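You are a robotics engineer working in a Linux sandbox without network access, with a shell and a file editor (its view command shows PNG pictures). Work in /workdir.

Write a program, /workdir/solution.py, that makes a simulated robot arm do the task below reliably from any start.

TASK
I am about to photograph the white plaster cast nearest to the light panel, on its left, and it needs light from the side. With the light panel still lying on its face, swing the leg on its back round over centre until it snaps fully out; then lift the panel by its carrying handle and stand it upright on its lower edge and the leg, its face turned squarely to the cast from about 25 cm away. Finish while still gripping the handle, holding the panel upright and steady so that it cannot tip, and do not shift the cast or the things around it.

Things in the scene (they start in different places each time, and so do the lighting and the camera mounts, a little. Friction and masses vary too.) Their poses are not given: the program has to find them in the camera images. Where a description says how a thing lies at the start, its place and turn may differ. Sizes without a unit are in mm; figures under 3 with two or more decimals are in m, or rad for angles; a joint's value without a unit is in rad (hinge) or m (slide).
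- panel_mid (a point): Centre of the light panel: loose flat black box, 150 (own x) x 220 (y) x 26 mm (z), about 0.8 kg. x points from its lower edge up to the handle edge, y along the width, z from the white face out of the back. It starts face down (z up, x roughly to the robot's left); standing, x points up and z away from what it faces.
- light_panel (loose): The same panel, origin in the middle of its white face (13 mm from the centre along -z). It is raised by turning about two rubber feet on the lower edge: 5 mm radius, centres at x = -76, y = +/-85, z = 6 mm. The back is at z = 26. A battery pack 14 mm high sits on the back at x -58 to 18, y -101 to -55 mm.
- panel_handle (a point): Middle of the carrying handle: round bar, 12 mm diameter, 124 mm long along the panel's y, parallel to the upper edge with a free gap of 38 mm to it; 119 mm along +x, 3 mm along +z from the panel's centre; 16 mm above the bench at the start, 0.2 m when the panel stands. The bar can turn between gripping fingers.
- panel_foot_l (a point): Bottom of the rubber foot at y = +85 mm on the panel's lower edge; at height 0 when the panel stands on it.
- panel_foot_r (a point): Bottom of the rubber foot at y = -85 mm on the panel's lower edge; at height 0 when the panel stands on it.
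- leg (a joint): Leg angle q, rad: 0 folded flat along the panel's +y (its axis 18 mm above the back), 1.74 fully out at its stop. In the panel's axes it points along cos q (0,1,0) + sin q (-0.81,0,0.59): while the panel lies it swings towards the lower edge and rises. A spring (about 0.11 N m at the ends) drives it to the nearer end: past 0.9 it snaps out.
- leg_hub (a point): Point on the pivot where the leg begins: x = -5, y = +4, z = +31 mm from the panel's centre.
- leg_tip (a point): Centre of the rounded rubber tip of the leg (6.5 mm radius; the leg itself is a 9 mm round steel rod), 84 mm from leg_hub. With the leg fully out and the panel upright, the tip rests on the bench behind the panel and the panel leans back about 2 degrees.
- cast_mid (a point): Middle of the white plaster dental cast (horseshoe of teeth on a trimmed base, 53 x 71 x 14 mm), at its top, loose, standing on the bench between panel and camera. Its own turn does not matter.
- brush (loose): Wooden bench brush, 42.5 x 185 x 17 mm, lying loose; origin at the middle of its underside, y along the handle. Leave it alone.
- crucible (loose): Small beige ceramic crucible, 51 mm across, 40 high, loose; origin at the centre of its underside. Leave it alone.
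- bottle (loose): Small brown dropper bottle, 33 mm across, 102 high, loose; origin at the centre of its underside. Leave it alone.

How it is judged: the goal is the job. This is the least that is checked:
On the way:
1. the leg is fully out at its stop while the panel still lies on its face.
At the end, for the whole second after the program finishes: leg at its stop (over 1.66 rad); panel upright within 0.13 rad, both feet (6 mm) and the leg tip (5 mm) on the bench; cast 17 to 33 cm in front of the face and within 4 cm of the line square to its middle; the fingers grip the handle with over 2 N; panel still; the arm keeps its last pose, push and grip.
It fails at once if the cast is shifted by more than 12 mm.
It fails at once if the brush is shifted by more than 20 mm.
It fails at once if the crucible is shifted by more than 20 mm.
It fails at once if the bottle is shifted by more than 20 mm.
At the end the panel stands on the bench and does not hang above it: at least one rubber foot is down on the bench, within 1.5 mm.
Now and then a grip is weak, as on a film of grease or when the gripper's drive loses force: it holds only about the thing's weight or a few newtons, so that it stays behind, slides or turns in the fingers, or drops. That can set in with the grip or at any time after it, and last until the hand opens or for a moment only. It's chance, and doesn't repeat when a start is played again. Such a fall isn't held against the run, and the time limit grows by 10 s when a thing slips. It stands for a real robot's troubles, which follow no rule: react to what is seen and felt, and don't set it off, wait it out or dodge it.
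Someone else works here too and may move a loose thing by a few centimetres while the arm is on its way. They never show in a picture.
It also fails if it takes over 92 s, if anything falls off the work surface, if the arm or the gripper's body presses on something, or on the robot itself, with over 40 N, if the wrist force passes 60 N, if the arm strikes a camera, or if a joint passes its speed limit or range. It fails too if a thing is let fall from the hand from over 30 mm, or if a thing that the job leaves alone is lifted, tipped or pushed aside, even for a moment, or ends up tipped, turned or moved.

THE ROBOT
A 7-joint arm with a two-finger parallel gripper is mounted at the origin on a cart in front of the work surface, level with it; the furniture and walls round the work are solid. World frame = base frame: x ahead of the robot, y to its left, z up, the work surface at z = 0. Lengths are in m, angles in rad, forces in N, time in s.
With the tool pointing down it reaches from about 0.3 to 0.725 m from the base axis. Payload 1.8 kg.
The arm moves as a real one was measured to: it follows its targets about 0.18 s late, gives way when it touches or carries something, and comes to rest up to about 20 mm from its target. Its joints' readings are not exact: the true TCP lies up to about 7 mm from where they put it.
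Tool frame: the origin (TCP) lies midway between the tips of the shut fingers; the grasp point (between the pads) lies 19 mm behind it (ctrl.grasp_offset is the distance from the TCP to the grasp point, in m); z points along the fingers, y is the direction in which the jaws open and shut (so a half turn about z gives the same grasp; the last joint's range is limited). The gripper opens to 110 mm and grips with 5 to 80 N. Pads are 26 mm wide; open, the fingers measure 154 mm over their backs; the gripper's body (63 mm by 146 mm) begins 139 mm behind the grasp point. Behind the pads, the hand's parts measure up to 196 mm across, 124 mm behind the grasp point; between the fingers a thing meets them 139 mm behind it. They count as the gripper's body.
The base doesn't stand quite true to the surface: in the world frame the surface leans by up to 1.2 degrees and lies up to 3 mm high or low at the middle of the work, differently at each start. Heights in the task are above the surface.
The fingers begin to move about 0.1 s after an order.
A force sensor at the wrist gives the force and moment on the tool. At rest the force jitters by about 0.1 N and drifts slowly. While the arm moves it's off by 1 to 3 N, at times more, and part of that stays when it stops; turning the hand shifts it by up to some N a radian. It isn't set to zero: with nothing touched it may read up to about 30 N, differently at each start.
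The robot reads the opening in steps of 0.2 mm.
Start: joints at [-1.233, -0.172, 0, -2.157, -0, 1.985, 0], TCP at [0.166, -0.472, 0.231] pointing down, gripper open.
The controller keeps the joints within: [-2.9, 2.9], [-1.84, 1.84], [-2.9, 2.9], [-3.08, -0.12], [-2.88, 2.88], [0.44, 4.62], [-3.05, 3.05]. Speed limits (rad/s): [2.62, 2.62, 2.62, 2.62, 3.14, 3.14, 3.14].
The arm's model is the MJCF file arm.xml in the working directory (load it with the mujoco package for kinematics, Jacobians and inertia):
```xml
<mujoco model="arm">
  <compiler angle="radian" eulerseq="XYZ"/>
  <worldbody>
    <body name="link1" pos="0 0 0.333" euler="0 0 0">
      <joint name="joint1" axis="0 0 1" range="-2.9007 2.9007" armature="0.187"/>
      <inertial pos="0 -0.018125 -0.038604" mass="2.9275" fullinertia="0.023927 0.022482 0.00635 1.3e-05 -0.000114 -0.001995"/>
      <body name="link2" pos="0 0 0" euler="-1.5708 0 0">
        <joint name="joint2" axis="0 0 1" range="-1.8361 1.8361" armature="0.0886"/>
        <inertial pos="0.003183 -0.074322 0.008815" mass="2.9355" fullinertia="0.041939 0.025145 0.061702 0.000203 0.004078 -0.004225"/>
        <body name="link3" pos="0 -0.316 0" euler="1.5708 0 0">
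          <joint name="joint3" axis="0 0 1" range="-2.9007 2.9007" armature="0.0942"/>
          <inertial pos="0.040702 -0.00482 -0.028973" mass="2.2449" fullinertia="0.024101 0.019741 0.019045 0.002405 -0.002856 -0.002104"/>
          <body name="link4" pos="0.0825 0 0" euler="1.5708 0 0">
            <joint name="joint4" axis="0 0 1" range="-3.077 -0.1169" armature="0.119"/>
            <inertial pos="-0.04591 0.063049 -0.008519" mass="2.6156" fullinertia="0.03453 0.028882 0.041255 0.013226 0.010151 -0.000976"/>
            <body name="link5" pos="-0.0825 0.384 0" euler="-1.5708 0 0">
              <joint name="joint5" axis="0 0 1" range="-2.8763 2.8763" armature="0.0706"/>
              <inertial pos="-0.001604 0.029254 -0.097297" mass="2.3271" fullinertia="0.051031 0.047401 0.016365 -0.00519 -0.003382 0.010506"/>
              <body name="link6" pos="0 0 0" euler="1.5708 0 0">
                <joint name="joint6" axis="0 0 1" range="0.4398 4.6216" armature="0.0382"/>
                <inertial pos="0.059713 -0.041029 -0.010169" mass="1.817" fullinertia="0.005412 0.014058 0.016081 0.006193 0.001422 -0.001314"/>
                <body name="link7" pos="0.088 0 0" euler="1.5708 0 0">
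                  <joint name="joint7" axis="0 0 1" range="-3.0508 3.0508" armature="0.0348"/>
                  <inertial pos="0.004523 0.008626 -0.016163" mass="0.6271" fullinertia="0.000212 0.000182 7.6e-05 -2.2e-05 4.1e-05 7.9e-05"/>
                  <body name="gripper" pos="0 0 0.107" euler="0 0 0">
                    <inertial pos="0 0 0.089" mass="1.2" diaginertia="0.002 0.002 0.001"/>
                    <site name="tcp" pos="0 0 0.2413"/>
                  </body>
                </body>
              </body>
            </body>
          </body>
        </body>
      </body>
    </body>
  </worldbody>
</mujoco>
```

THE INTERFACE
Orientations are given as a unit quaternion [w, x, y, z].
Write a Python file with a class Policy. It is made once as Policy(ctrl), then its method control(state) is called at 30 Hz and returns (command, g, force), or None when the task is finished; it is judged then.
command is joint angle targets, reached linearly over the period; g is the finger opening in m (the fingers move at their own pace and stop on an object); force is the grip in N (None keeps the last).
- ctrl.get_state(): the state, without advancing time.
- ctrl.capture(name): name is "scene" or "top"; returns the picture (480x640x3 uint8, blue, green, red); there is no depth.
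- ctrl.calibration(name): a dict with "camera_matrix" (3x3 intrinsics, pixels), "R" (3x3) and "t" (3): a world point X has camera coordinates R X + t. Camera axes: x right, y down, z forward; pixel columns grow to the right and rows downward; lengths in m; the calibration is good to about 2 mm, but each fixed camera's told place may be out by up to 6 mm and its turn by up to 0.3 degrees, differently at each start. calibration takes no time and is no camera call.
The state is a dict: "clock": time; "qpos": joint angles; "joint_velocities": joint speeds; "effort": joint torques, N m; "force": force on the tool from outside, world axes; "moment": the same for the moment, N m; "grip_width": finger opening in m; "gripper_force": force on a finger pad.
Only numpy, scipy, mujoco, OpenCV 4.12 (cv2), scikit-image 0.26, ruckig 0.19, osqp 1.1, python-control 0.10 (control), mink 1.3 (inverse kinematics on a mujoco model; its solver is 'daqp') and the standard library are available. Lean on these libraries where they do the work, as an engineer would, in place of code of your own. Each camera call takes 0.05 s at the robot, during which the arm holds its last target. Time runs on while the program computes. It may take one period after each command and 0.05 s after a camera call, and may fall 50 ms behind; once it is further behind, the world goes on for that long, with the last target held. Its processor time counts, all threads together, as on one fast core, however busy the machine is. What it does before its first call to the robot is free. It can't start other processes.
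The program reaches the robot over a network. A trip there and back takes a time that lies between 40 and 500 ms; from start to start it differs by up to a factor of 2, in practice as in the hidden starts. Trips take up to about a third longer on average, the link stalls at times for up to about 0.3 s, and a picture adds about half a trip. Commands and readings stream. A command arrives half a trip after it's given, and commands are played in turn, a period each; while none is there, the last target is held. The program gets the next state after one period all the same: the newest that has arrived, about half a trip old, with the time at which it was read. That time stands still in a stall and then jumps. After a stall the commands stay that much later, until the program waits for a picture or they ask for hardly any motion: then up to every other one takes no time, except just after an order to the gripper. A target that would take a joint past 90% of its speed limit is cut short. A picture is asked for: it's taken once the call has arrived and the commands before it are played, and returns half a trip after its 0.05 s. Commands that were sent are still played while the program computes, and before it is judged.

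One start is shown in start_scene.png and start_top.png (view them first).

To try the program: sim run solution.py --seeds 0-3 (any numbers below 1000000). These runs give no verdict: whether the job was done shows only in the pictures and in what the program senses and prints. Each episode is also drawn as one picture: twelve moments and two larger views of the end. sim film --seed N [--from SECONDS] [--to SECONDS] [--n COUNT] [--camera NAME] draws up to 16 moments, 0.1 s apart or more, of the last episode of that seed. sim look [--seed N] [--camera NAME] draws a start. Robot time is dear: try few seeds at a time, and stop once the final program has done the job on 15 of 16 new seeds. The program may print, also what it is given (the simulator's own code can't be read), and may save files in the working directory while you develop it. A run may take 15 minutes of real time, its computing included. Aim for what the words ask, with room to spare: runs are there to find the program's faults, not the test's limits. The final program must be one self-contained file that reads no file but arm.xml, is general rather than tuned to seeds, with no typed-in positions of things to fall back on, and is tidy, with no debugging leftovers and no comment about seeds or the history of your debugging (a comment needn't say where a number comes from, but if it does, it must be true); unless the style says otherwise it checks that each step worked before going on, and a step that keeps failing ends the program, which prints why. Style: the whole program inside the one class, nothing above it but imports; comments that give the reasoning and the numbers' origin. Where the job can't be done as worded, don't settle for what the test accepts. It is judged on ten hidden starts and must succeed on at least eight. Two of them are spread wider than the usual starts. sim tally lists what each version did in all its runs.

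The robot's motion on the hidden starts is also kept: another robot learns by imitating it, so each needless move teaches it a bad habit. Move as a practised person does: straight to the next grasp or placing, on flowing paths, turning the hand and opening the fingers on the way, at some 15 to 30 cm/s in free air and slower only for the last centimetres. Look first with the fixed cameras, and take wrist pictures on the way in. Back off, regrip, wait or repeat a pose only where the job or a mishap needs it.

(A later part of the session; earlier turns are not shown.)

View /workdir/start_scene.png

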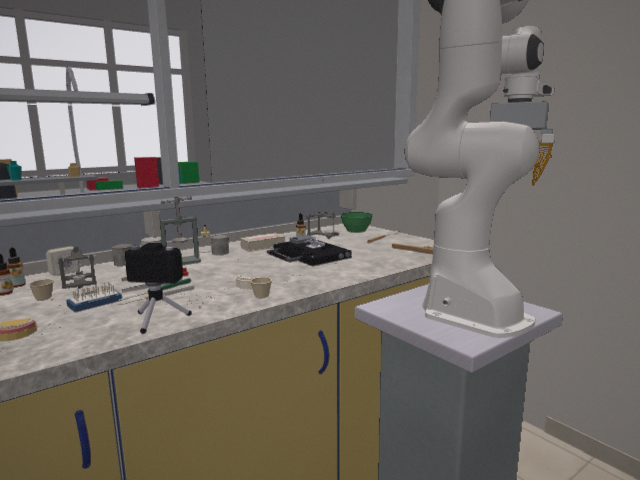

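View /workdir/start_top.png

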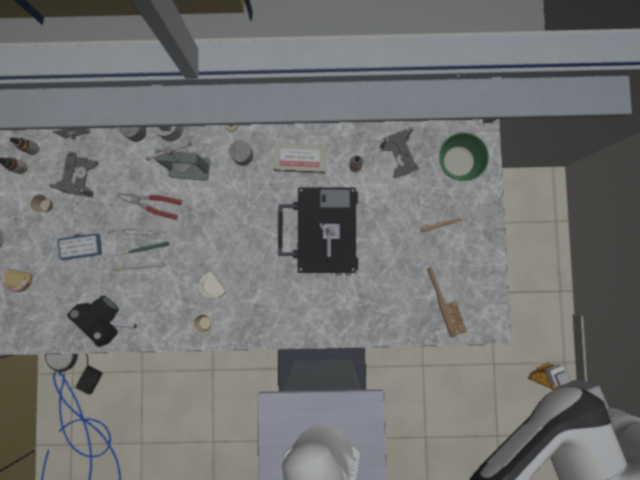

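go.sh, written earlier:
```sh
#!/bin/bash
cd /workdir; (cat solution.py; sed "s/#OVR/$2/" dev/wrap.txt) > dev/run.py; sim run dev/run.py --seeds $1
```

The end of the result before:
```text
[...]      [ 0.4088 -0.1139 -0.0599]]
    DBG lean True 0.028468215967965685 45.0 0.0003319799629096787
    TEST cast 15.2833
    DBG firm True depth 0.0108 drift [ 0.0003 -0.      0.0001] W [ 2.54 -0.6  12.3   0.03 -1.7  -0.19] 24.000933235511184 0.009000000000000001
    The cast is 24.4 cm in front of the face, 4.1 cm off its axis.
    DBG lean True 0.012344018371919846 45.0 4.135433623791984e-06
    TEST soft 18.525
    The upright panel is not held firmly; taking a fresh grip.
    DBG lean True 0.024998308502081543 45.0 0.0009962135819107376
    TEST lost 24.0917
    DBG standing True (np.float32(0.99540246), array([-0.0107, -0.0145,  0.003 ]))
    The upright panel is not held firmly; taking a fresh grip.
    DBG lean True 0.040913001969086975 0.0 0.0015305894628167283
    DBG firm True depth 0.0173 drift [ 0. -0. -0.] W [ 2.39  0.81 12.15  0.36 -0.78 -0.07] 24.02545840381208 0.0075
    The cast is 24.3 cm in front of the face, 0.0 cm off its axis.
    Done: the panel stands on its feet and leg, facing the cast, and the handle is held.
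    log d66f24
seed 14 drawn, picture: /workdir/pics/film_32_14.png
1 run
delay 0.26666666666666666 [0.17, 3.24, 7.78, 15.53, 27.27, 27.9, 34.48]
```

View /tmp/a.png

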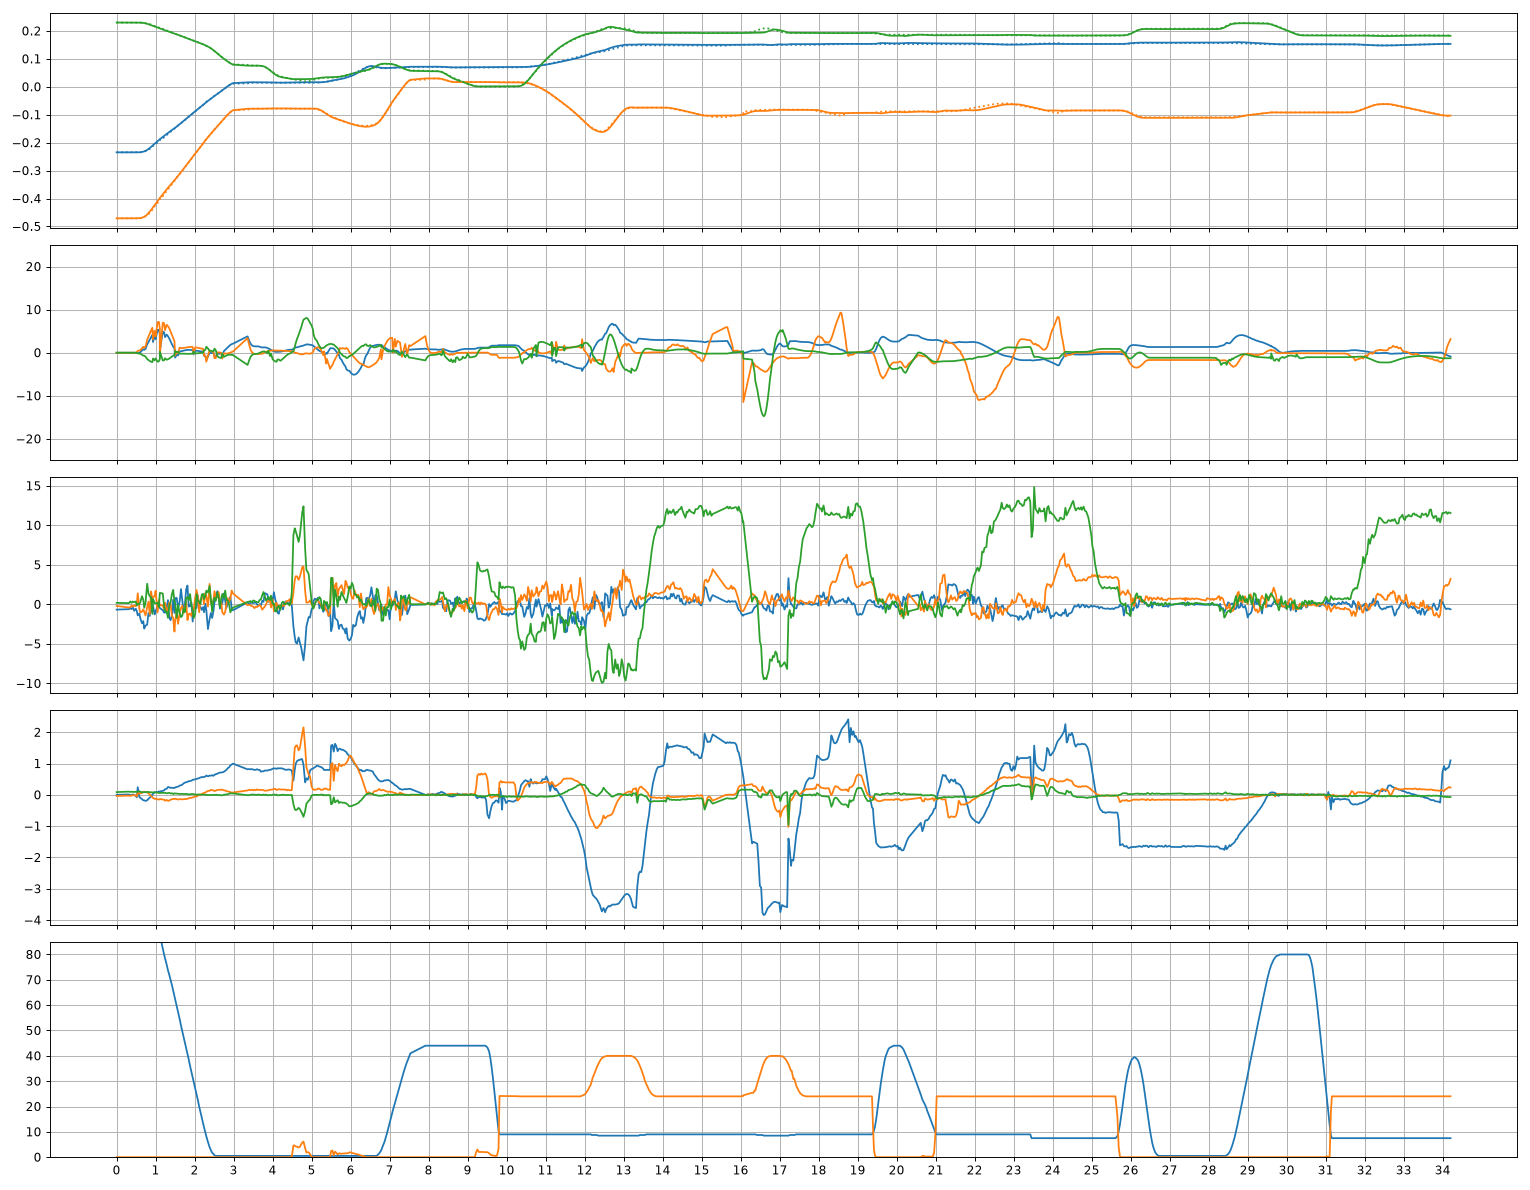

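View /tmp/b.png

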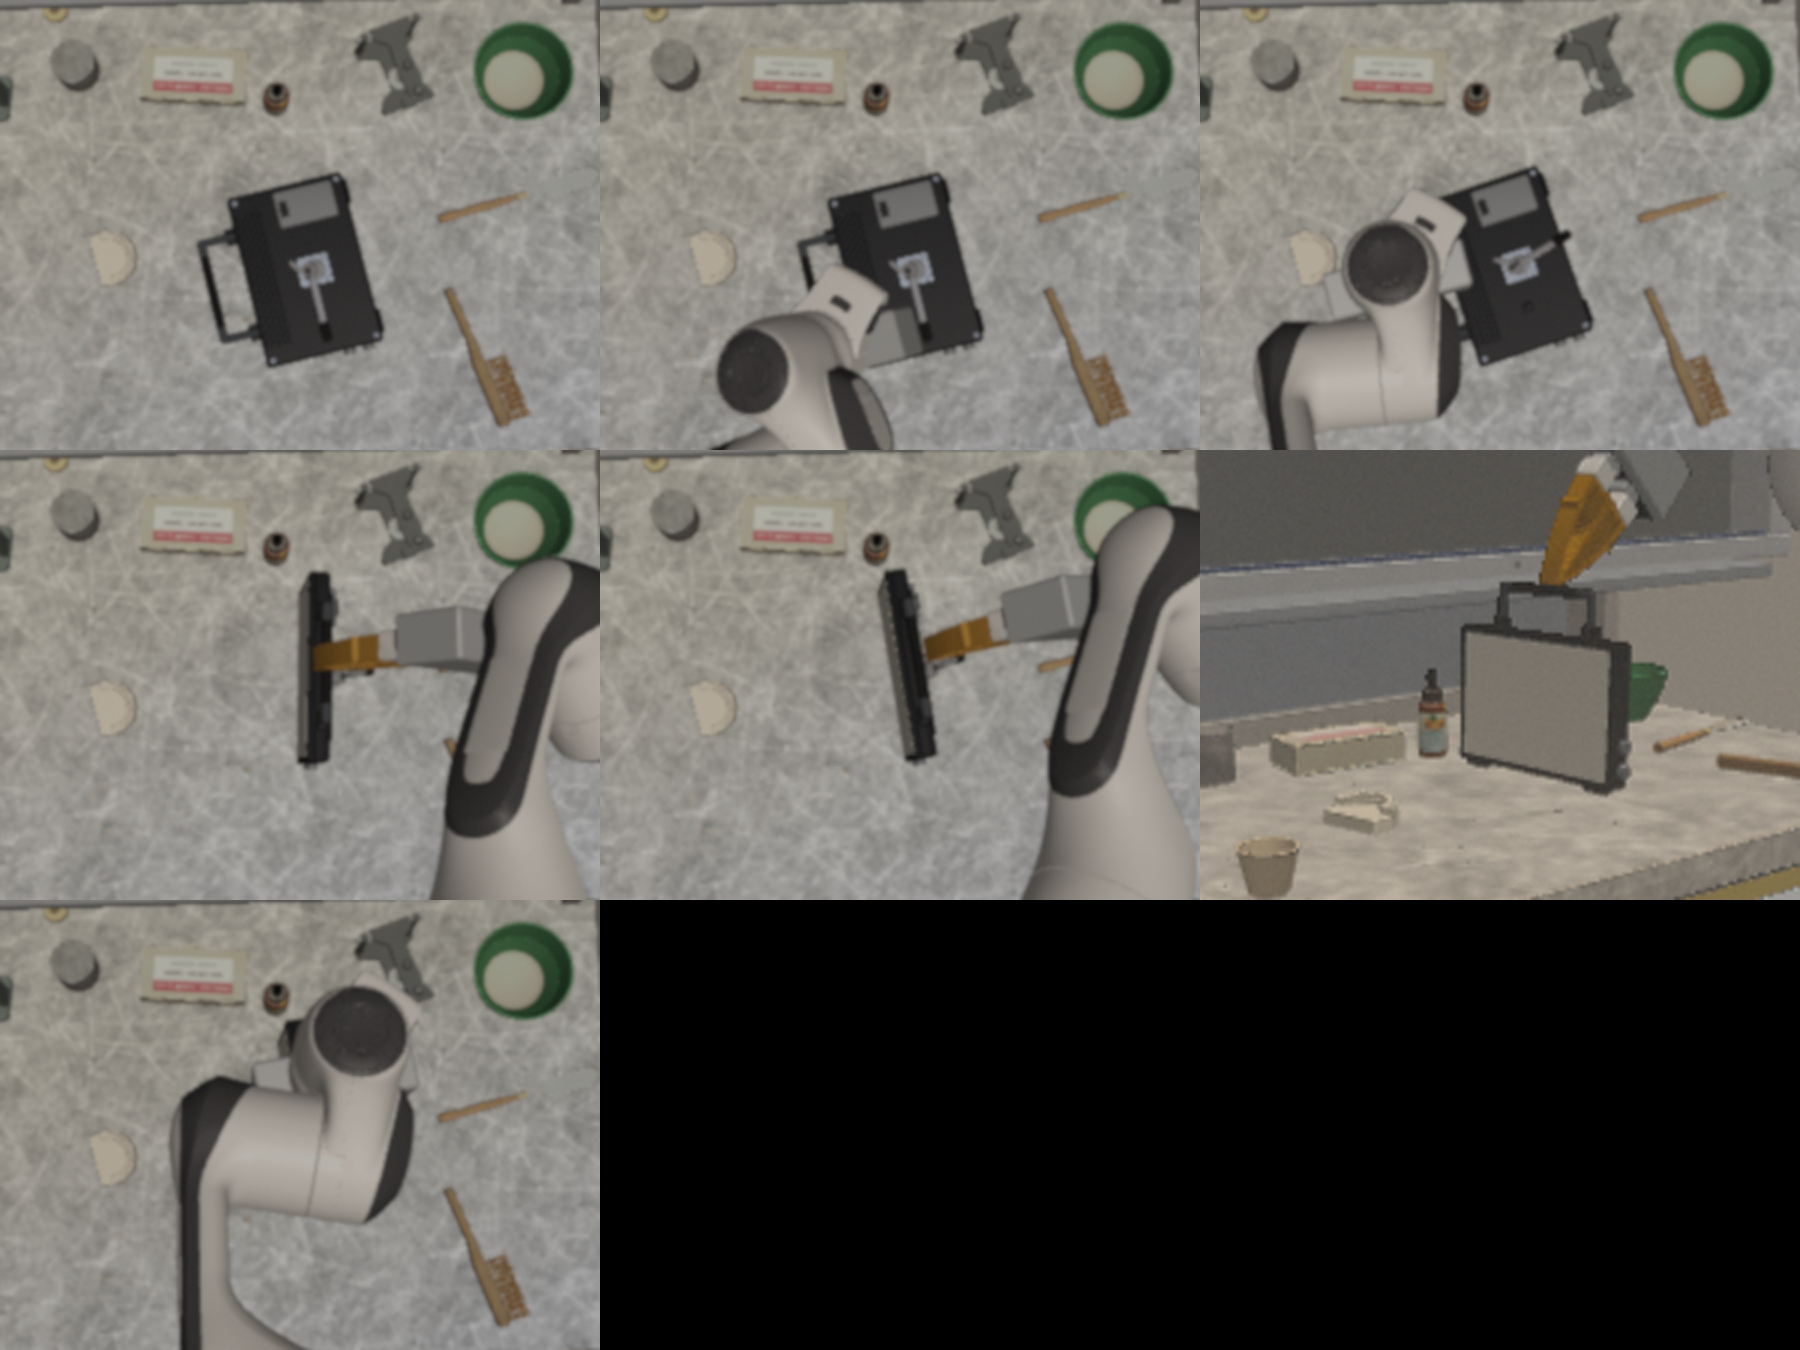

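```bash
cd /workdir; cp dev/data/r_d66f24.pkl dev/data/r_old14.pkl; PYTHONPATH=dev python3 - <<'E'
from ed import *
rep("np.linspace(0, 1.35, 12)","np.linspace(0, 1.25, 12)")
rep("self.leg_point(angle, 0.062) + [0.005, 0.007, -0.022]","self.leg_point(angle, 0.07) - [0, 0, 0.015]")
rep("[-0.035, 0.035, 0.082]","[-0.04, 0.035, 0.084]")
rep("They rise later than it does","They rise a little after it")
rep("[0.026, 0.073, self.THICK]","[0.026, 0.074, self.THICK]")
rep('''                seated = yield from self.set_down([(self.way_held(self.panel, self.CARRIED), 0.08)], self.choose_place())''','''                off_leg = self.way_held(self.panel, self.LIFT_OFF, lift=3.0)
                seated = yield from self.set_down([(off_leg, 0.06)], self.choose_place())''')
save()
E
dev/go.sh 1,3,14 | grep -v drawn; python3 dev/sw.py old14 d66f24 cfcd6f aaf4b6
```

View /tmp/a.png

```text
seed 1: ran (17.36 s, 0.33 s of it while the program computed)
  peaks (forces smoothed over 0.04 s; joint_speed as a share of its limit): {'wrist_N': 10.58, 'joint_speed': 0.53}
  printed:
    DBG met [np.float64(-0.004312474405992214)] 0.0025225322123783285
    DBG grip 0.00036012917624159407 [-0.0013 -0.0011  0.0004] [[ 0.3141  0.2964  1.5359]
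     [ 0.0551 -0.0493 -0.0594]]
    DBG lean True 0.03096488080277661 45.0 0.00032806752812603035
    DBG firm True depth 0.0148 drift [0.0001 0.0002 0.    ] W [-2.45 -3.67  9.28 -0.52 -1.33 -0.76] 24.012769237160683 0.009000000000000001
    The cast is 25.8 cm in front of the face, 0.1 cm off its axis.
    Done: the panel stands on its feet and leg, facing the cast, and the handle is held.
    log cfcd6f
seed 3: ran (17.57 s, 0.23 s of it while the program computed)
  peaks (forces smoothed over 0.04 s; joint_speed as a share of its limit): {'wrist_N': 11.81, 'joint_speed': 0.34}; upsets: ['light_panel was moved 25 mm at 1.8 s']
  printed:
    DBG met [np.float64(0.01042593116739654)] -0.0036058362733951436
    DBG grip 0.0035270520967156686 [-0.0007 -0.0015  0.0035] [[-0.37    0.4664  2.9777]
     [ 0.1557  0.1718 -0.0784]]
    DBG lean True 0.030406818201727966 45.0 0.0003414336038492505
    DBG firm True depth 0.0126 drift [-0.0002  0.0003  0.0001] W [ 1.93 -2.33 12.68 -0.33 -1.94 -0.58] 23.996389461681247 0.0075
    The cast is 25.7 cm in front of the face, 0.1 cm off its axis.
    Done: the panel stands on its feet and leg, facing the cast, and the handle is held.
    log aaf4b6
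seed 14: ran (17.09 s, 0.26 s of it while the program computed)
  peaks (forces smoothed over 0.04 s; joint_speed as a share of its limit): {'wrist_N': 13.72, 'joint_speed': 0.43}
  printed:
    DBG met [np.float64(-0.0015039420872772324)] 0.00040990082602584705
    DBG grip 0.0013141245978803033 [-0.0016 -0.0013  0.0013] [[-0.441   1.1356  1.5544]
     [ 0.3544  0.0601 -0.0533]]
    DBG lean True 0.02915252111465244 45.0 0.0003659975923944181
    DBG firm True depth 0.0111 drift [ 0.0003 -0.0001  0.0001] W [ 2.33 -0.04 11.57  0.07 -1.7  -0.11] 24.000432640314102 0.009000000000000001
    The cast is 24.8 cm in front of the face, 0.7 cm off its axis.
    Done: the panel stands on its feet and leg, facing the cast, and the handle is held.
    log d66f24
3 run
Traceback (most recent call last):
  File "/workdir/dev/sw.py", line 7, in <module>
    for x in T[:3]: c.im=x[1]; p.q=x[3]; ps.append(p.look())
                                                   ~~~~~~^^
  File "/workdir/solution.py", line 516, in look
    self.sense(self.ctrl.get_state())
    ~~~~~~~~~~^^^^^^^^^^^^^^^^^^^^^^^
  File "/workdir/solution.py", line 401, in sense
    self.velocity = jacobian @ state["joint_velocities"]
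                               ~~~~~^^^^^^^^^^^^^^^^^^^^
KeyError: 'joint_velocities'
```

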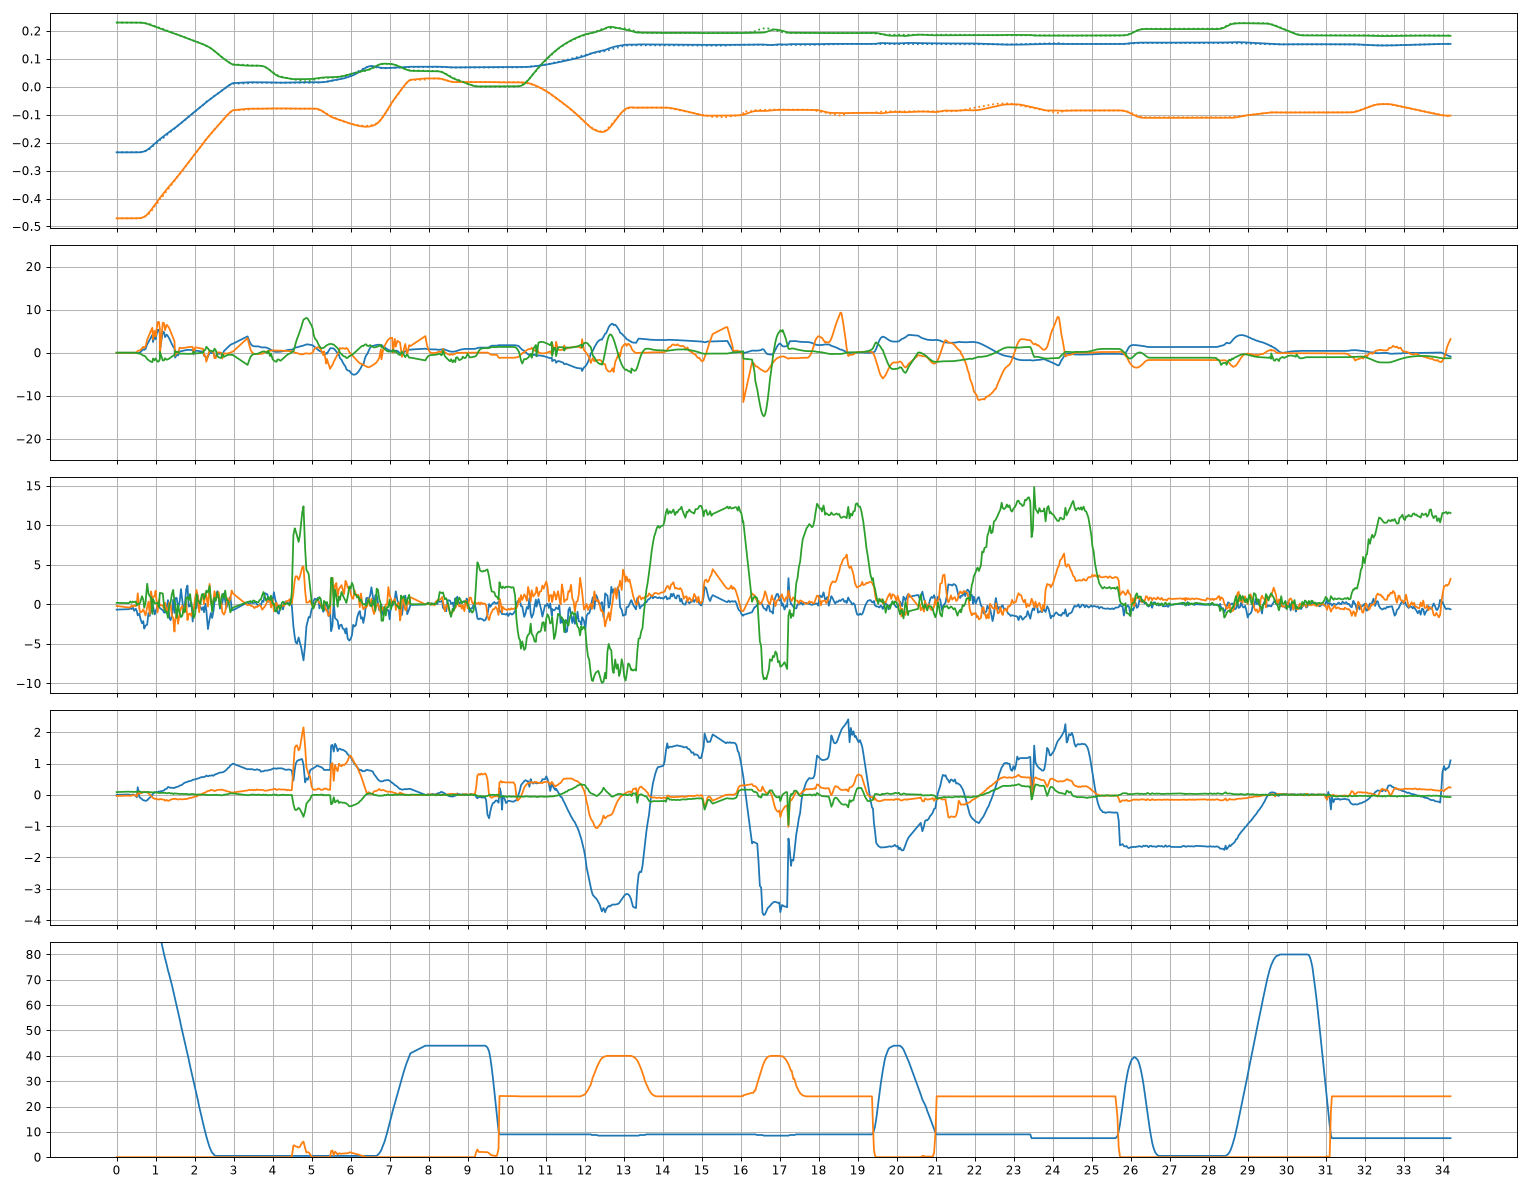

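```bash
cd /workdir; sed -i "s/'qpos':q0,/'qpos':q0,'joint_velocities':q0*0,/" dev/tv.py; python3 dev/sw.py old14 d66f24 cfcd6f aaf4b6; sed -n 1,345p solution.py
```

View /tmp/a.png

```text
old14 [ 0.491 -0.087  1.79 ] [ 4.74  -4.775 77.084] 0.0004235510048586329
d66f24 [ 0.491 -0.087  1.79 ] [ 2.274 -2.354 41.999] 0.00040990082602584705
cfcd6f [ 0.546 -0.01   1.838] [ 0.513  0.291 -1.857] 0.0025225322123783285
aaf4b6 [ 0.492 -0.028  1.619] [ 0.253  0.086 -2.379] -0.0036058362733951436
import cv2
import mujoco
import numpy as np
from scipy.ndimage import map_coordinates
from scipy.optimize import least_squares
from scipy.spatial.transform import Rotation


class Policy:
    """Swings out the light panel's leg and stands the panel up, facing the plaster cast.

    The shut fingertips sweep the leg over centre. The hand then takes the handle from above,
    raises the panel about its feet, carries it just above the bench, sets it on its feet and
    leans it back until the leg is felt to bear.

    Points on the panel are given in its own frame (origin in the middle of the face). A panel
    pose is (x, y, yaw) of that frame with the panel lying; `tilt` raises it about its feet.
    The steps of the job are generators that yield one joint target per control period.
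    """

    DT = 1 / 30
    TRIES = 4

    # The panel, from the task's description.
    HALF_X, HALF_Y, THICK = 0.075, 0.110, 0.026
    HANDLE = np.array([0.119, 0.0, 0.016])
    FEET = np.array([-0.076, 0.0, 0.006])
    FOOT_RADIUS = 0.005
    HUB = np.array([-0.005, 0.004, 0.044])
    LEG_LENGTH, LEG_OUT = 0.084, 1.74
    WEIGHT = 0.8 * 9.81
    STANDING = np.radians(91.7)     # tilt at which the feet and the leg tip are level
    DISTANCE = 0.26                 # about 25 cm, and far enough for a toppling panel to miss the cast
    CAST_RADIUS = 0.036

    # The panel leaves the bench while the leg tip is still 17 mm up, clear of a brush lying behind
    # it, and is carried leaning a little forward so that the feet always land before the leg.
    LIFT_OFF, CARRIED = np.radians(80), np.radians(86)
    CARRY_HEIGHT = 0.018
    OPENING = 0.044                 # puts the inner fingertip in the middle of the handle's gap
    GRASP = HANDLE + [0, -0.006, 0] # over the centre of mass, which the battery draws to one side
    BAR_ROLL = 0.005                # per radian that it turns, the bar rolls about this far down the pads
    TURNING_GRIP = 24.0             # light enough for the bar to turn without the feet skidding
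    CARRYING_GRIP = 40.0
    PRESS = 11.0                    # downward push that seats the feet and the leg

    # The arm's impedance and joint friction, fitted to its torque readings in free air.
    JOINT_STIFFNESS = np.diag([40.0, 30, 50, 25, 35, 25, 10])
    JOINT_DAMPING = np.diag([4.0, 6, 5, 5, 3, 2, 1])
    FLANGE_STIFFNESS = np.diag([400.0] * 3 + [15.0] * 3)
    FLANGE_DAMPING = np.diag([37.0] * 3 + [2.0] * 3)
    FRICTION = np.array([0.71, 0.95, 0.70, 0.70, 0.88, 0.72, 0.32])
    TORQUE_BIAS = np.array([-0.2, -1.0, -0.2, 0.79, 0.0, 0.07, -0.02])

    # Balls (link, centre, radius) that cover the arm in a picture.
    ARM_BALLS = [("link4", (0, 0, 0), 0.11), ("link4", (-0.08, 0.1, 0), 0.08),
                 ("link5", (0, 0, -0.22), 0.075), ("link5", (0, 0.05, -0.15), 0.07),
                 ("link5", (0, 0.08, -0.08), 0.05), ("link5", (0, 0.075, 0), 0.07),
                 ("link6", (0, 0, 0), 0.065), ("link7", (0, 0, -0.04), 0.065),
                 ("link7", (0, 0, 0.04), 0.06), ("link7", (0.035, 0.035, 0.085), 0.05),
                 ("gripper", (0, 0.04, 0.05), 0.05), ("gripper", (0, -0.04, 0.05), 0.05),
                 ("gripper", (0, 0, 0.13), 0.055), ("gripper", (0, 0, 0.205), 0.04)]

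    # Map of the bench within reach: rows run along world x, columns along world y.
    MAP_CORNER = np.array([0.15, -0.55])
    MAP_SHAPE = (350, 600)
    CELL = 0.002
    NEAREST, FARTHEST = 0.3, 0.725  # the arm's working range; the bench begins some 4 cm before it

    class Stop(Exception):
        """The job cannot go on; the message says why."""

    def __init__(self, ctrl):
        cv2.setNumThreads(1)
        self.ctrl = ctrl
        self.model = mujoco.MjModel.from_xml_path("arm.xml")
        self.data = mujoco.MjData(self.model)
        self.outline, self.outward = self.panel_outline()
        self.templates = [(yaw, self.panel_template(yaw)) for yaw in np.radians(np.arange(10, 171, 4))]
        rows, columns = np.indices(self.MAP_SHAPE, sparse=True)
        self.map_x, self.map_y = self.MAP_CORNER[0] + rows * self.CELL, self.MAP_CORNER[1] + columns * self.CELL
        self.cameras = {name: ctrl.calibration(name) for name in ("top", "scene")}
        self.bench = 0.0            # height of the bench as the arm reads it, refined by touch
        self.miss = 0.0             # how much further along its x the arm finds the panel than the camera
        self.follow = 0.0           # how far the hand turns with the panel as it is raised
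        self.cast = None
        self.clutter = np.zeros(self.MAP_SHAPE, bool)
        self.wrenches = []
        self.steps = self.job()

    def control(self, state):
        self.sense(state)
        try:
            return next(self.steps)
        except StopIteration:
            return None
        except self.Stop as why:
            print(f"Stopped: {why}.")
            return None

    # ------------------------------------------------------------------ the job

    def job(self):
        self.q = np.array(self.state["qpos"])
        self.qd, self.sliding = np.zeros(7), np.zeros(7)
        self.aim = self.way(self.tcp, self.yaw, opening=self.state["grip_width"])
        for _ in range(self.TRIES):
            panel = self.look()
            if panel is not None and self.cast is not None:
                break
        else:
            raise self.Stop(f"the {'panel' if panel is None else 'cast'} is not to be seen")
        yield from self.swing_leg(panel)

        for _ in range(self.TRIES):
            yield from self.take_handle()
            if (yield from self.stand_up()):
                print("Done: the panel stands on its feet and leg, facing the cast, and the handle is held.")
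                return
            print("The panel slipped from the fingers and is not standing; taking it up again.")
        raise self.Stop("the panel keeps slipping from the fingers")

    def swing_leg(self, panel):
        """Put the shut fingertips down beside the folded leg, sweep it over centre and go on to the handle."""
        # With the tips leading, the finger's tapered back does not overhang the rising leg.
        lean = np.radians(20)
        beside = np.array([0.026, 0.074, self.THICK])   # room for the fingertips and 20 mm of error
        hover = self.place(panel, beside + [0, 0, 0.05])
        via = hover + 0.25 * (self.aim[:3] - hover) + [0, 0, 0.03]
        yield from self.glide([(self.way(via, panel[2], lean=0.75 * lean), 0.28),
                               (self.way(hover, panel[2], lean=lean), 0.22)])
        yield from self.look_again()

        # The leg lies only 18 mm above the back, so the back's height is found by touch.
        def touching():
            return self.wrench()[0, 2] > 5

        path = [(self.way_at(beside + [0, 0, height], lean=lean), speed) for height, speed in ((0.013, 0.12), (-0.016, 0.028))]
        touched = (yield from self.glide(path, touching)) or (yield from self.hold(1.2, touching))
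        if not touched or self.tcp[2] > self.THICK + 0.016:
            print("The fingertips did not come down on the panel's back.")
            self.miss += 0.006      # away from the leg, the only thing they can have met
            yield from self.glide([(self.way_at(beside + [0, 0, 0.05], lean=lean), 0.12)])
            return
        self.bench = self.tcp[2] - self.THICK - 0.001   # leaning, the tip's edge is a little below the TCP

        # The tips follow the leg round to well past the 0.9 rad at which the spring takes over.
        # They rise a little after it, so that it cannot slip out under them if it is met late.
        path = [(self.way_at(beside + [0, 0, 0.006], lean=lean), 0.1)]
        for angle in np.linspace(0, 1.25, 12):
            tips = self.leg_point(angle, 0.07) - [0, 0, 0.015]
            tips[2] = max(tips[2], self.THICK + 0.006)
            path.append((self.way_at(tips, lean=lean, push=1.5), 0.08))
        path.append((self.way_at([-0.04, 0.035, 0.084], lean=0.8 * lean), 0.12))

        # Where the leg is first felt tells how far the camera and the arm disagree.
        met = []

        def note_contact():
            axes = self.panel_axes(self.panel[2])
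            x, _, z = (self.tcp - self.place(self.panel, self.HUB)) @ axes
            if z > -0.015 and -self.wrench()[1] @ axes[:, 1] > 0.3:
                met.append(x)

        yield from self.glide(path + self.path_to_handle(path[-1][0]), note_contact)
        print("DBG met", met[:1], self.bench)
        if met:
            self.miss = np.clip(met[0] - 0.005, -0.012, 0.012)  # felt at about 5 mm when they agree

    def path_to_handle(self, start):
        """Arch over the panel to just above the handle, opening the fingers on the way."""
        end = self.way_at(self.GRASP + [0, 0, 0.04], opening=self.OPENING)
        via = (start + end) / 2
        via[2] += 0.08 * np.linalg.norm(end[:2] - start[:2])
        return [(via, 0.22), (end, 0.2)]

    def take_handle(self):
        """Make sure that the leg is out, then grip the handle of the lying panel."""
        for _ in range(self.TRIES):
            path = self.path_to_handle(self.aim)
            if np.linalg.norm(path[-1][0][:3] - self.aim[:3]) > 0.025:
                yield from self.glide(path)
            yield from self.look_again()
            if not self.leg_is_out():
                trouble = "the leg is not out"
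                print("The leg is not out; sweeping it again.")
                yield from self.swing_leg(self.panel)
                continue
            # The tips go right down to the bench, to get the low bar as deep between the pads as it will go.
            # They open less if the outer one would come near something, with 15 mm for it and for error.
            tips = self.GRASP * [1, 1, 0]
            opening = np.clip(2 * (self.clearance(self.place(self.panel, [tips])) - 0.015), 0.024, self.OPENING)
            yield from self.glide([(self.way_at(tips + [0, 0, 0.036], opening=opening), 0.12),
                                   (self.way_at(tips, opening=opening), 0.055)])
            held = yield from self.close_on_bar()
            height = self.tcp[2] - self.bench
            print("DBG grip", height, (self.tcp - self.aim[:3]) @ self.panel_axes(self.panel[2]), self.wrench() @ self.panel_axes(self.panel[2]))
            if held and height < 0.008:
                self.follow = 0.0
                self.panel = self.pose_in_hand(0.0)
                return
            trouble = "the fingers do not get round the handle"
            print("The fingers did not get round the handle; trying again.")
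            if height > 0.014:
                # The inner fingertip came down on the panel (26 mm high) or on the bar (22 mm).
                self.miss += 0.01 if height > 0.024 else -0.01
            else:
                self.bench += height - 0.002
            yield from self.glide([(self.way(self.aim[:3], self.aim[3], opening=self.OPENING), 0.1)])
        raise self.Stop(f"{trouble} after {self.TRIES} tries")

    def close_on_bar(self):
        yield from self.glide([(self.way(self.aim[:3], self.aim[3]), 0.1)], blend=0.2)
        yield from self.hold(1.5, lambda: self.state["grip_width"] < 0.013)
        yield from self.hold(0.15)
        return not self.lost() and self.state["grip_width"] < 0.016

    def lost(self):
        """The soft pads read 6 to 9 mm on the 12 mm bar, and under 1 mm without it."""
        return self.state["grip_width"] < 0.002

    def stand_up(self):
        """Raise the gripped panel and stand it before the cast. False if it fell on its face."""
        # A turning bar rolls towards the fingertips, so for the second half of the rise the hand
        # turns with the panel: by 45 degrees, or less where that would stretch the arm too far.
        goal = self.choose_place()
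        for self.follow in np.radians(np.arange(45, -1, -5)):
            if self.within_reach(self.panel) and self.within_reach(goal):
                break
        # The hand bears about half the weight at first, less as the panel comes over its feet, and
        # all of it by lift-off, so that the feet do not scuff.
        tilts = np.linspace(0.04, self.LIFT_OFF, 24)
        lifts = np.interp(tilts / self.LIFT_OFF, [0, 0.85, 1], [4.5, 3.0, self.WEIGHT])
        arc = [(self.way_held(self.panel, tilt, lift=lift), 0.17) for tilt, lift in zip(tilts, lifts)]
        seated = yield from self.set_down(arc, goal)

        for _ in range(self.TRIES + 1):
            if not seated:
                if not (yield from self.regrip()):
                    return False
                seated = not self.lost() and (yield from self.lean_back())
            self.look(standing=True)
            seated = seated and self.grip_is_firm()
            if seated:
                face = self.place(self.panel, [0, 0, 0], self.STANDING)
                ahead, aside, _ = (np.r_[self.cast, 0] - face) @ self.panel_axes(self.panel[2])
                print(f"The cast is {ahead * 100:.1f} cm in front of the face, {abs(aside) * 100:.1f} cm off its axis.")
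                if abs(ahead - self.DISTANCE) < 0.045 and abs(aside) < 0.02:
                    return True
                off_leg = self.way_held(self.panel, self.LIFT_OFF, lift=3.0)
                seated = yield from self.set_down([(off_leg, 0.06)], self.choose_place())
        raise self.Stop("the panel will not stand firmly and square to the cast")

    def set_down(self, path, goal):
        """Go on from `path`: lift the panel, carry it to `goal` and stand it there. True once the leg bears."""
        # The hanging panel leans some 4 degrees further forward than the hand's turn would have it,
        # which puts its feet 13 mm further back.
        start, over = self.panel, goal + 0.013 * self.panel_axes(goal[2])[:, 0]
        for pose, speed in ((start, 0.085), (over, 0.17)):
            way = self.way_held(pose, self.CARRIED, grip=self.CARRYING_GRIP, lift=self.WEIGHT)
            way[2] += self.CARRY_HEIGHT
            path.append((way, speed))
        path += [(self.way_held(over, self.CARRIED, grip=self.CARRYING_GRIP, lift=self.WEIGHT), 0.045),
                 (self.way_held(over, self.CARRIED, lift=-self.PRESS), 0.045)]
        if (yield from self.glide(path, self.lost)):
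            # The feet are where they started unless the hand had already got to the top of the arc.
            if self.tcp[2] > self.way_held(start, self.LIFT_OFF)[2] - 0.01:
                self.panel = self.pose_in_hand(self.LIFT_OFF)
            return False
        self.panel = goal
        return (yield from self.lean_back())

    def lean_back(self):
        """Lean the panel, pressed onto its feet, back until the leg bears, and hold it there."""
        ahead, across, _ = self.panel_axes(self.panel[2]).T
        start, moments, heights = self.aim[:3], {}, []

        # When the leg lands, the handle stops dead from its steady travel and the wrist moment steps
        # by about 0.7 N m. A stalled link stops the hand too, but brings no such step. Travel counts
        # only once it is well under way, as the first readings still show the feet being pressed down.
        def landed():
            speed, moment = -self.velocity @ ahead, self.wrench()[1] @ across
            if speed > 0.015 and (start - self.tcp) @ ahead > 0.007 and (start - self.aim[:3]) @ ahead > 0.016:
                moments[self.state["clock"]] = moment
            return speed < 0.01 and len(moments) > 1 and max(list(moments.values())[-8:]) - moment > 0.35

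        # A rising hand means that the panel is tipping over its leg or the bar is sliding out.
        def rising():
            heights.append(self.tcp[2])
            return heights[-1] > min(heights) + 0.003

        beyond = self.way(start - 0.075 * ahead, *self.aim[3:5], lift=-self.PRESS)
        yield from self.glide([(beyond, 0.028)], lambda: self.lost() or landed() or rising(), blend=0.2)
        print("DBG lean", landed(), (start - self.tcp) @ ahead, np.degrees(self.follow), max(heights - np.minimum.accumulate(heights)))
        if self.lost() or not landed():
            return False
        self.panel = self.pose_in_hand(self.STANDING)
        # Go on pressing down only. The joints' friction keeps up enough of the push to load the leg.
        for aim in np.linspace(self.aim, self.way(self.tcp, *self.aim[3:5], lift=-self.PRESS), 6):
            yield self.command(aim, moving=False)
        return True

    def pose_in_hand(self, tilt):
        """Pose of the panel whose handle is in the fingers at this tilt."""
        pose = np.array([0, 0, self.yaw])
        pose[:2] = self.tcp[:2] - self.way_held(pose, tilt)[:2]
        return pose

    def grip_is_firm(self):
        """The bar is squeezed at standing height, and under its push the hand has stayed where the leg landed."""
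        return (not self.lost() and self.state["gripper_force"] > self.TURNING_GRIP / 2
                and -0.016 < self.tcp[2] - self.way_held(self.panel, self.STANDING)[2] < 0.008
                and np.linalg.norm(self.tcp - self.aim[:3]) < 0.005)

    def regrip(self):
        """Take a fresh grip on a panel that is still upright. False if it has fallen."""
        if self.lost():
            if self.tcp[2] < self.way_held(self.panel, np.radians(55))[2]:
                return False
            yield from self.hold(0.4)   # about as long as the panel takes to topple
            if not self.find_standing_panel():
                return False
            # From straight above and with the jaws wide, it matters little where exactly it landed.
            self.follow, opening = 0.0, 0.08
            above = self.way_held(self.panel, self.STANDING, opening=opening)
            above[2] += 0.035
            path = [(self.way([*self.aim[:2], above[2]], *self.aim[3:5]), 0.12), (above, 0.15)]
        else:
            opening = self.OPENING
            path = [(self.way_held(self.panel, self.STANDING, opening=width), 0.06) for width in (0.0, opening)]
        print("The upright panel is not held firmly; taking a fresh grip.")
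        down = self.way_held(self.panel, self.STANDING, opening=opening)
        down[:3] -= 0.008 * self.panel_axes(down[3], -down[4])[:, 2]    # deeper than the bench allowed
        yield from self.glide(path + [(down, 0.06)])
        if (yield from self.close_on_bar()):
            # Closing may have rocked it either way: draw it forward, so that it is surely on its feet.
            forward = self.tcp + 0.03 * self.panel_axes(down[3])[:, 0]
            yield from self.glide([(self.way(forward, *down[3:5], lift=-self.PRESS), 0.05)])
        return True

    # ------------------------------------------------------------------ geometry

    @staticmethod
    def panel_axes(yaw, tilt=0.0):
        c, s, ct, st = np.cos(yaw), np.sin(yaw), np.cos(tilt), np.sin(tilt)
```

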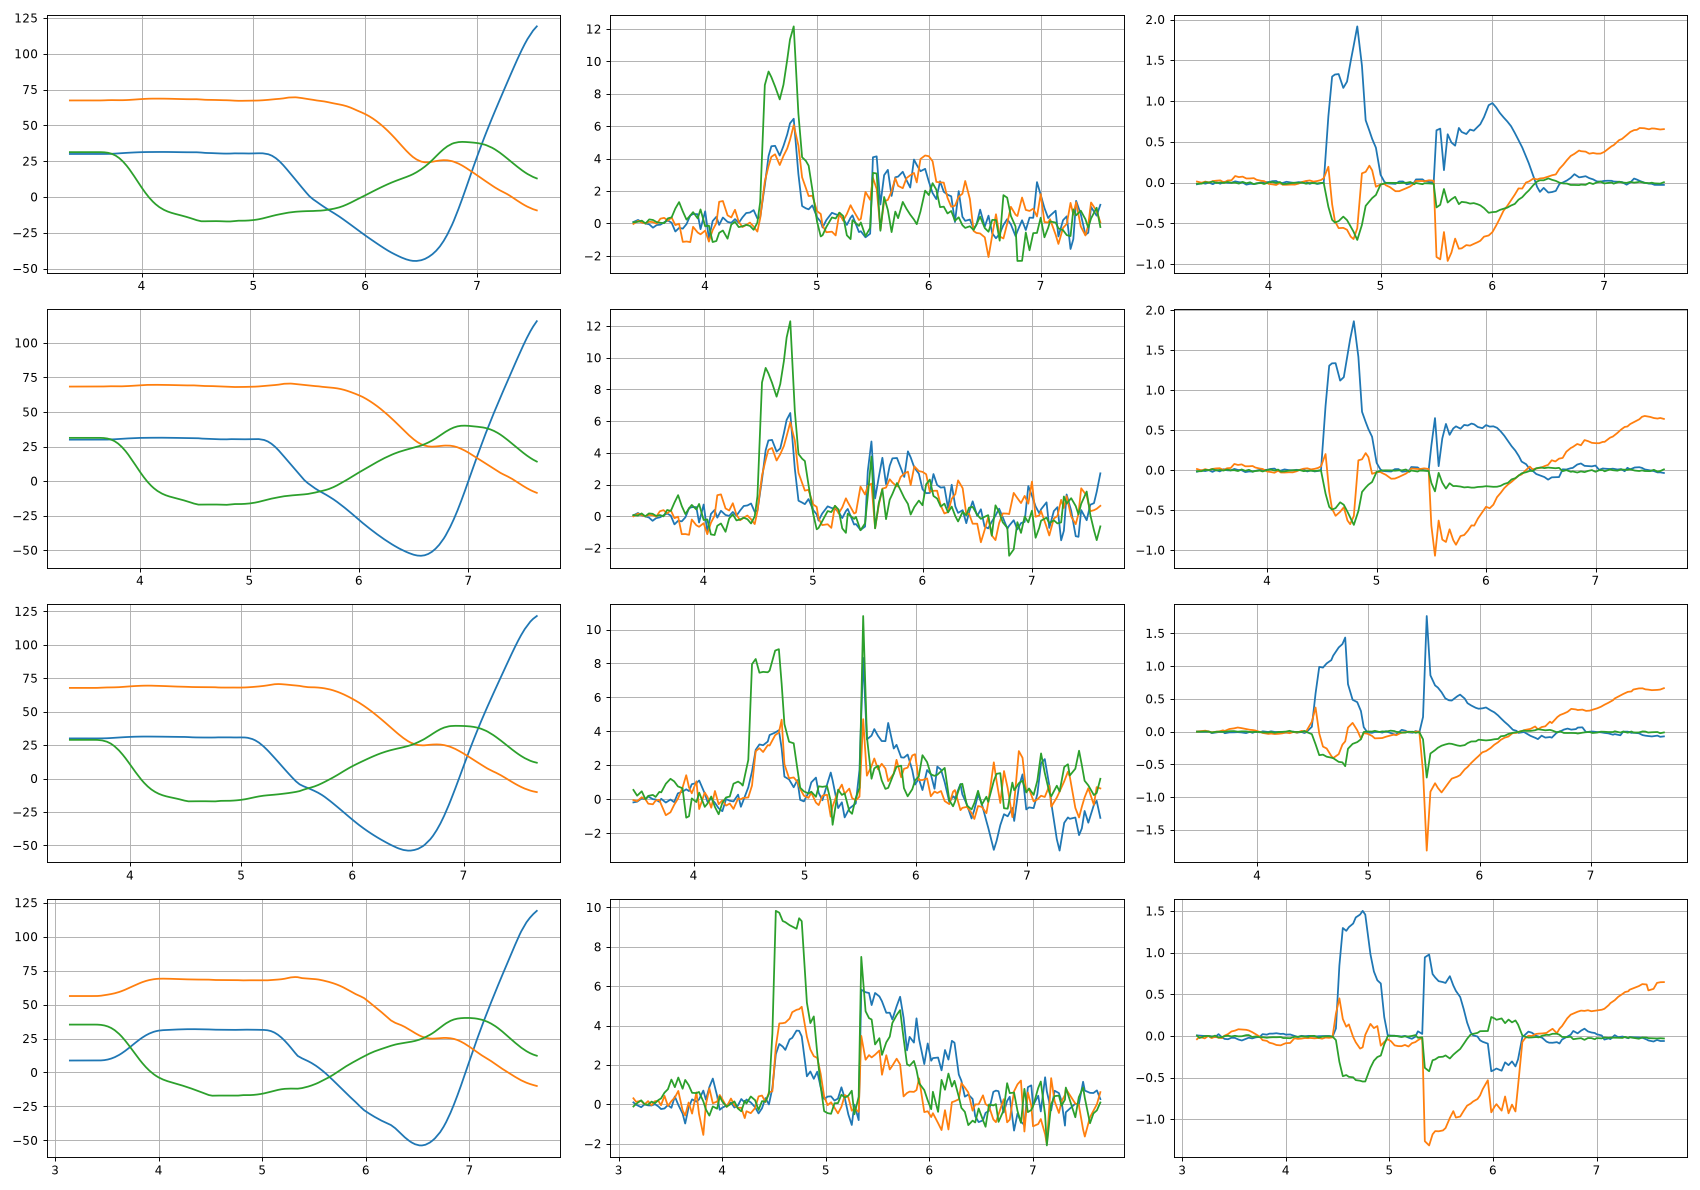

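```bash
cd /workdir; sed -i '/print("DBG/d;/self\.dbg/d' solution.py; PYTHONPATH=dev python3 - <<'E'
from ed import *
rep("the only thing they can have met","the likeliest thing for them to have met")
rep("    # The panel, from the task's description.","    # The panel and the cast, from the task's description.")
rep('''    DISTANCE = 0.26                 # about 25 cm, and far enough for a toppling panel to miss the cast
    CAST_RADIUS = 0.036
''','''    CAST_RADIUS = 0.036
''')
rep("    CARRY_HEIGHT = 0.018\n","    CARRY_HEIGHT = 0.018            # enough for the bench's slope and the arm's sag\n    DISTANCE = 0.26                 # about 25 cm, and far enough for a toppling panel to miss the cast\n")
rep("    GRASP = HANDLE + [0, -0.006, 0] #","    GRASP = HANDLE - [0, 0.006, 0]  #")
rep("    CARRYING_GRIP = 40.0\n","    CARRYING_GRIP = 40.0            # firm enough for the hanging panel not to swing\n")
rep('''        self.cast = None
        self.clutter = np.zeros(self.MAP_SHAPE, bool)
        self.wrenches = []
''','''        self.panel = self.cast = None
        self.clutter = np.zeros(self.MAP_SHAPE, bool)
        self.room = None            # map of the distance to the nearest thing on the bench
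        self.grey = self.arm = None  # the last top picture and the arm's mask in it
        self.wrenches, self.wrench_zero = [], None
''')
rep('''taking it up again.")
''','''taking it up again.")
            fallen = self.look()
            if fallen is not None:
                self.panel = fallen
''')
rep('''        path = [(self.way_at(beside + [0, 0, height], lean=lean), speed) for height, speed in ((0.013, 0.12), (-0.016, 0.028))]
''','''        path = [(self.way_at(beside + [0, 0, 0.013], lean=lean), 0.12),
                (self.way_at(beside - [0, 0, 0.016], lean=lean), 0.028)]
''')
rep('''        for self.follow in np.radians(np.arange(45, -1, -5)):
            if self.within_reach(self.panel) and self.within_reach(goal):
                break
''','''        for degrees in range(45, -1, -5):
            self.follow = np.radians(degrees)
            if self.within_reach(self.panel) and self.within_reach(goal):
                break
''')
rep('''    def close_on_bar(self):
''','''    def close_on_bar(self):
        """Shut the jaws gently and wait for the reading. True if they stop on something as thick as the bar."""
''')
rep('''                self.follow = 0.0
                self.panel = self.pose_in_hand(0.0)''','''                # The jaws have centred on the bar, which places it better than the camera can.
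                self.follow = 0.0
                self.panel = self.pose_in_hand(0.0)''')
rep('''
        for _ in range(self.TRIES + 1):
''','''
        # Check the result: the grip may have given way, or the cast may have been moved meanwhile.
        for _ in range(self.TRIES + 1):
''')
rep("yield one joint target per","yield one command per")
save()
w=open('dev/wrap.txt').read()
w=w.replace("    TEST=[]\n","    TEST=[]; STALL=False; fifo=[]; n0=None\n")
w=w.replace("        r=yield from Base.lean_back(s)\n","        s.n0=len(s.log); a0=s.aim[:3].copy()\n        r=yield from Base.lean_back(s); print('lean',r,np.linalg.norm(s.tcp-a0))\n        if s.STALL: yield from s.hold(.4)\n")
w=w.replace("            if r is not None: s.log","""            if r is not None and s.STALL:
                if s.n0 and len(s.log)==s.n0+18: s.fifo+=[r]*10
                s.fifo.append(r); r=s.fifo.pop(0)
            if r is not None: s.log""")
open('dev/wrap.txt','w').write(w)
E
awk 'length>120{print FNR": "length}' solution.py; python3 dev/tv.py | grep -c FAIL; dev/go.sh 15 "STALL=True" | tee /tmp/o;  python3 dev/en.py $(grep ' log ' /tmp/o | awk '{print $2":3"}')
```

View /tmp/a.png

```text
383: 121
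385: 124
388: 123
0
seed 15: ran (18.17 s, 0.34 s of it while the program computed)
  peaks (forces smoothed over 0.04 s; joint_speed as a share of its limit): {'wrist_N': 12.0, 'joint_speed': 0.36}
  printed:
    lean True 0.03516815684677259
    DBG firm True depth 0.0156 drift [ 0.0003  0.0001 -0.    ] W [ 0.23 -0.61 14.34 -0.01 -1.69 -0.32] 24.04086652211845 0.009000000000000001
    The cast is 26.1 cm in front of the face, 0.2 cm off its axis.
    Done: the panel stands on its feet and leg, facing the cast, and the handle is held.
    log ff509e
seed 15 drawn, picture: /workdir/pics/film_36_15.png
1 run
```

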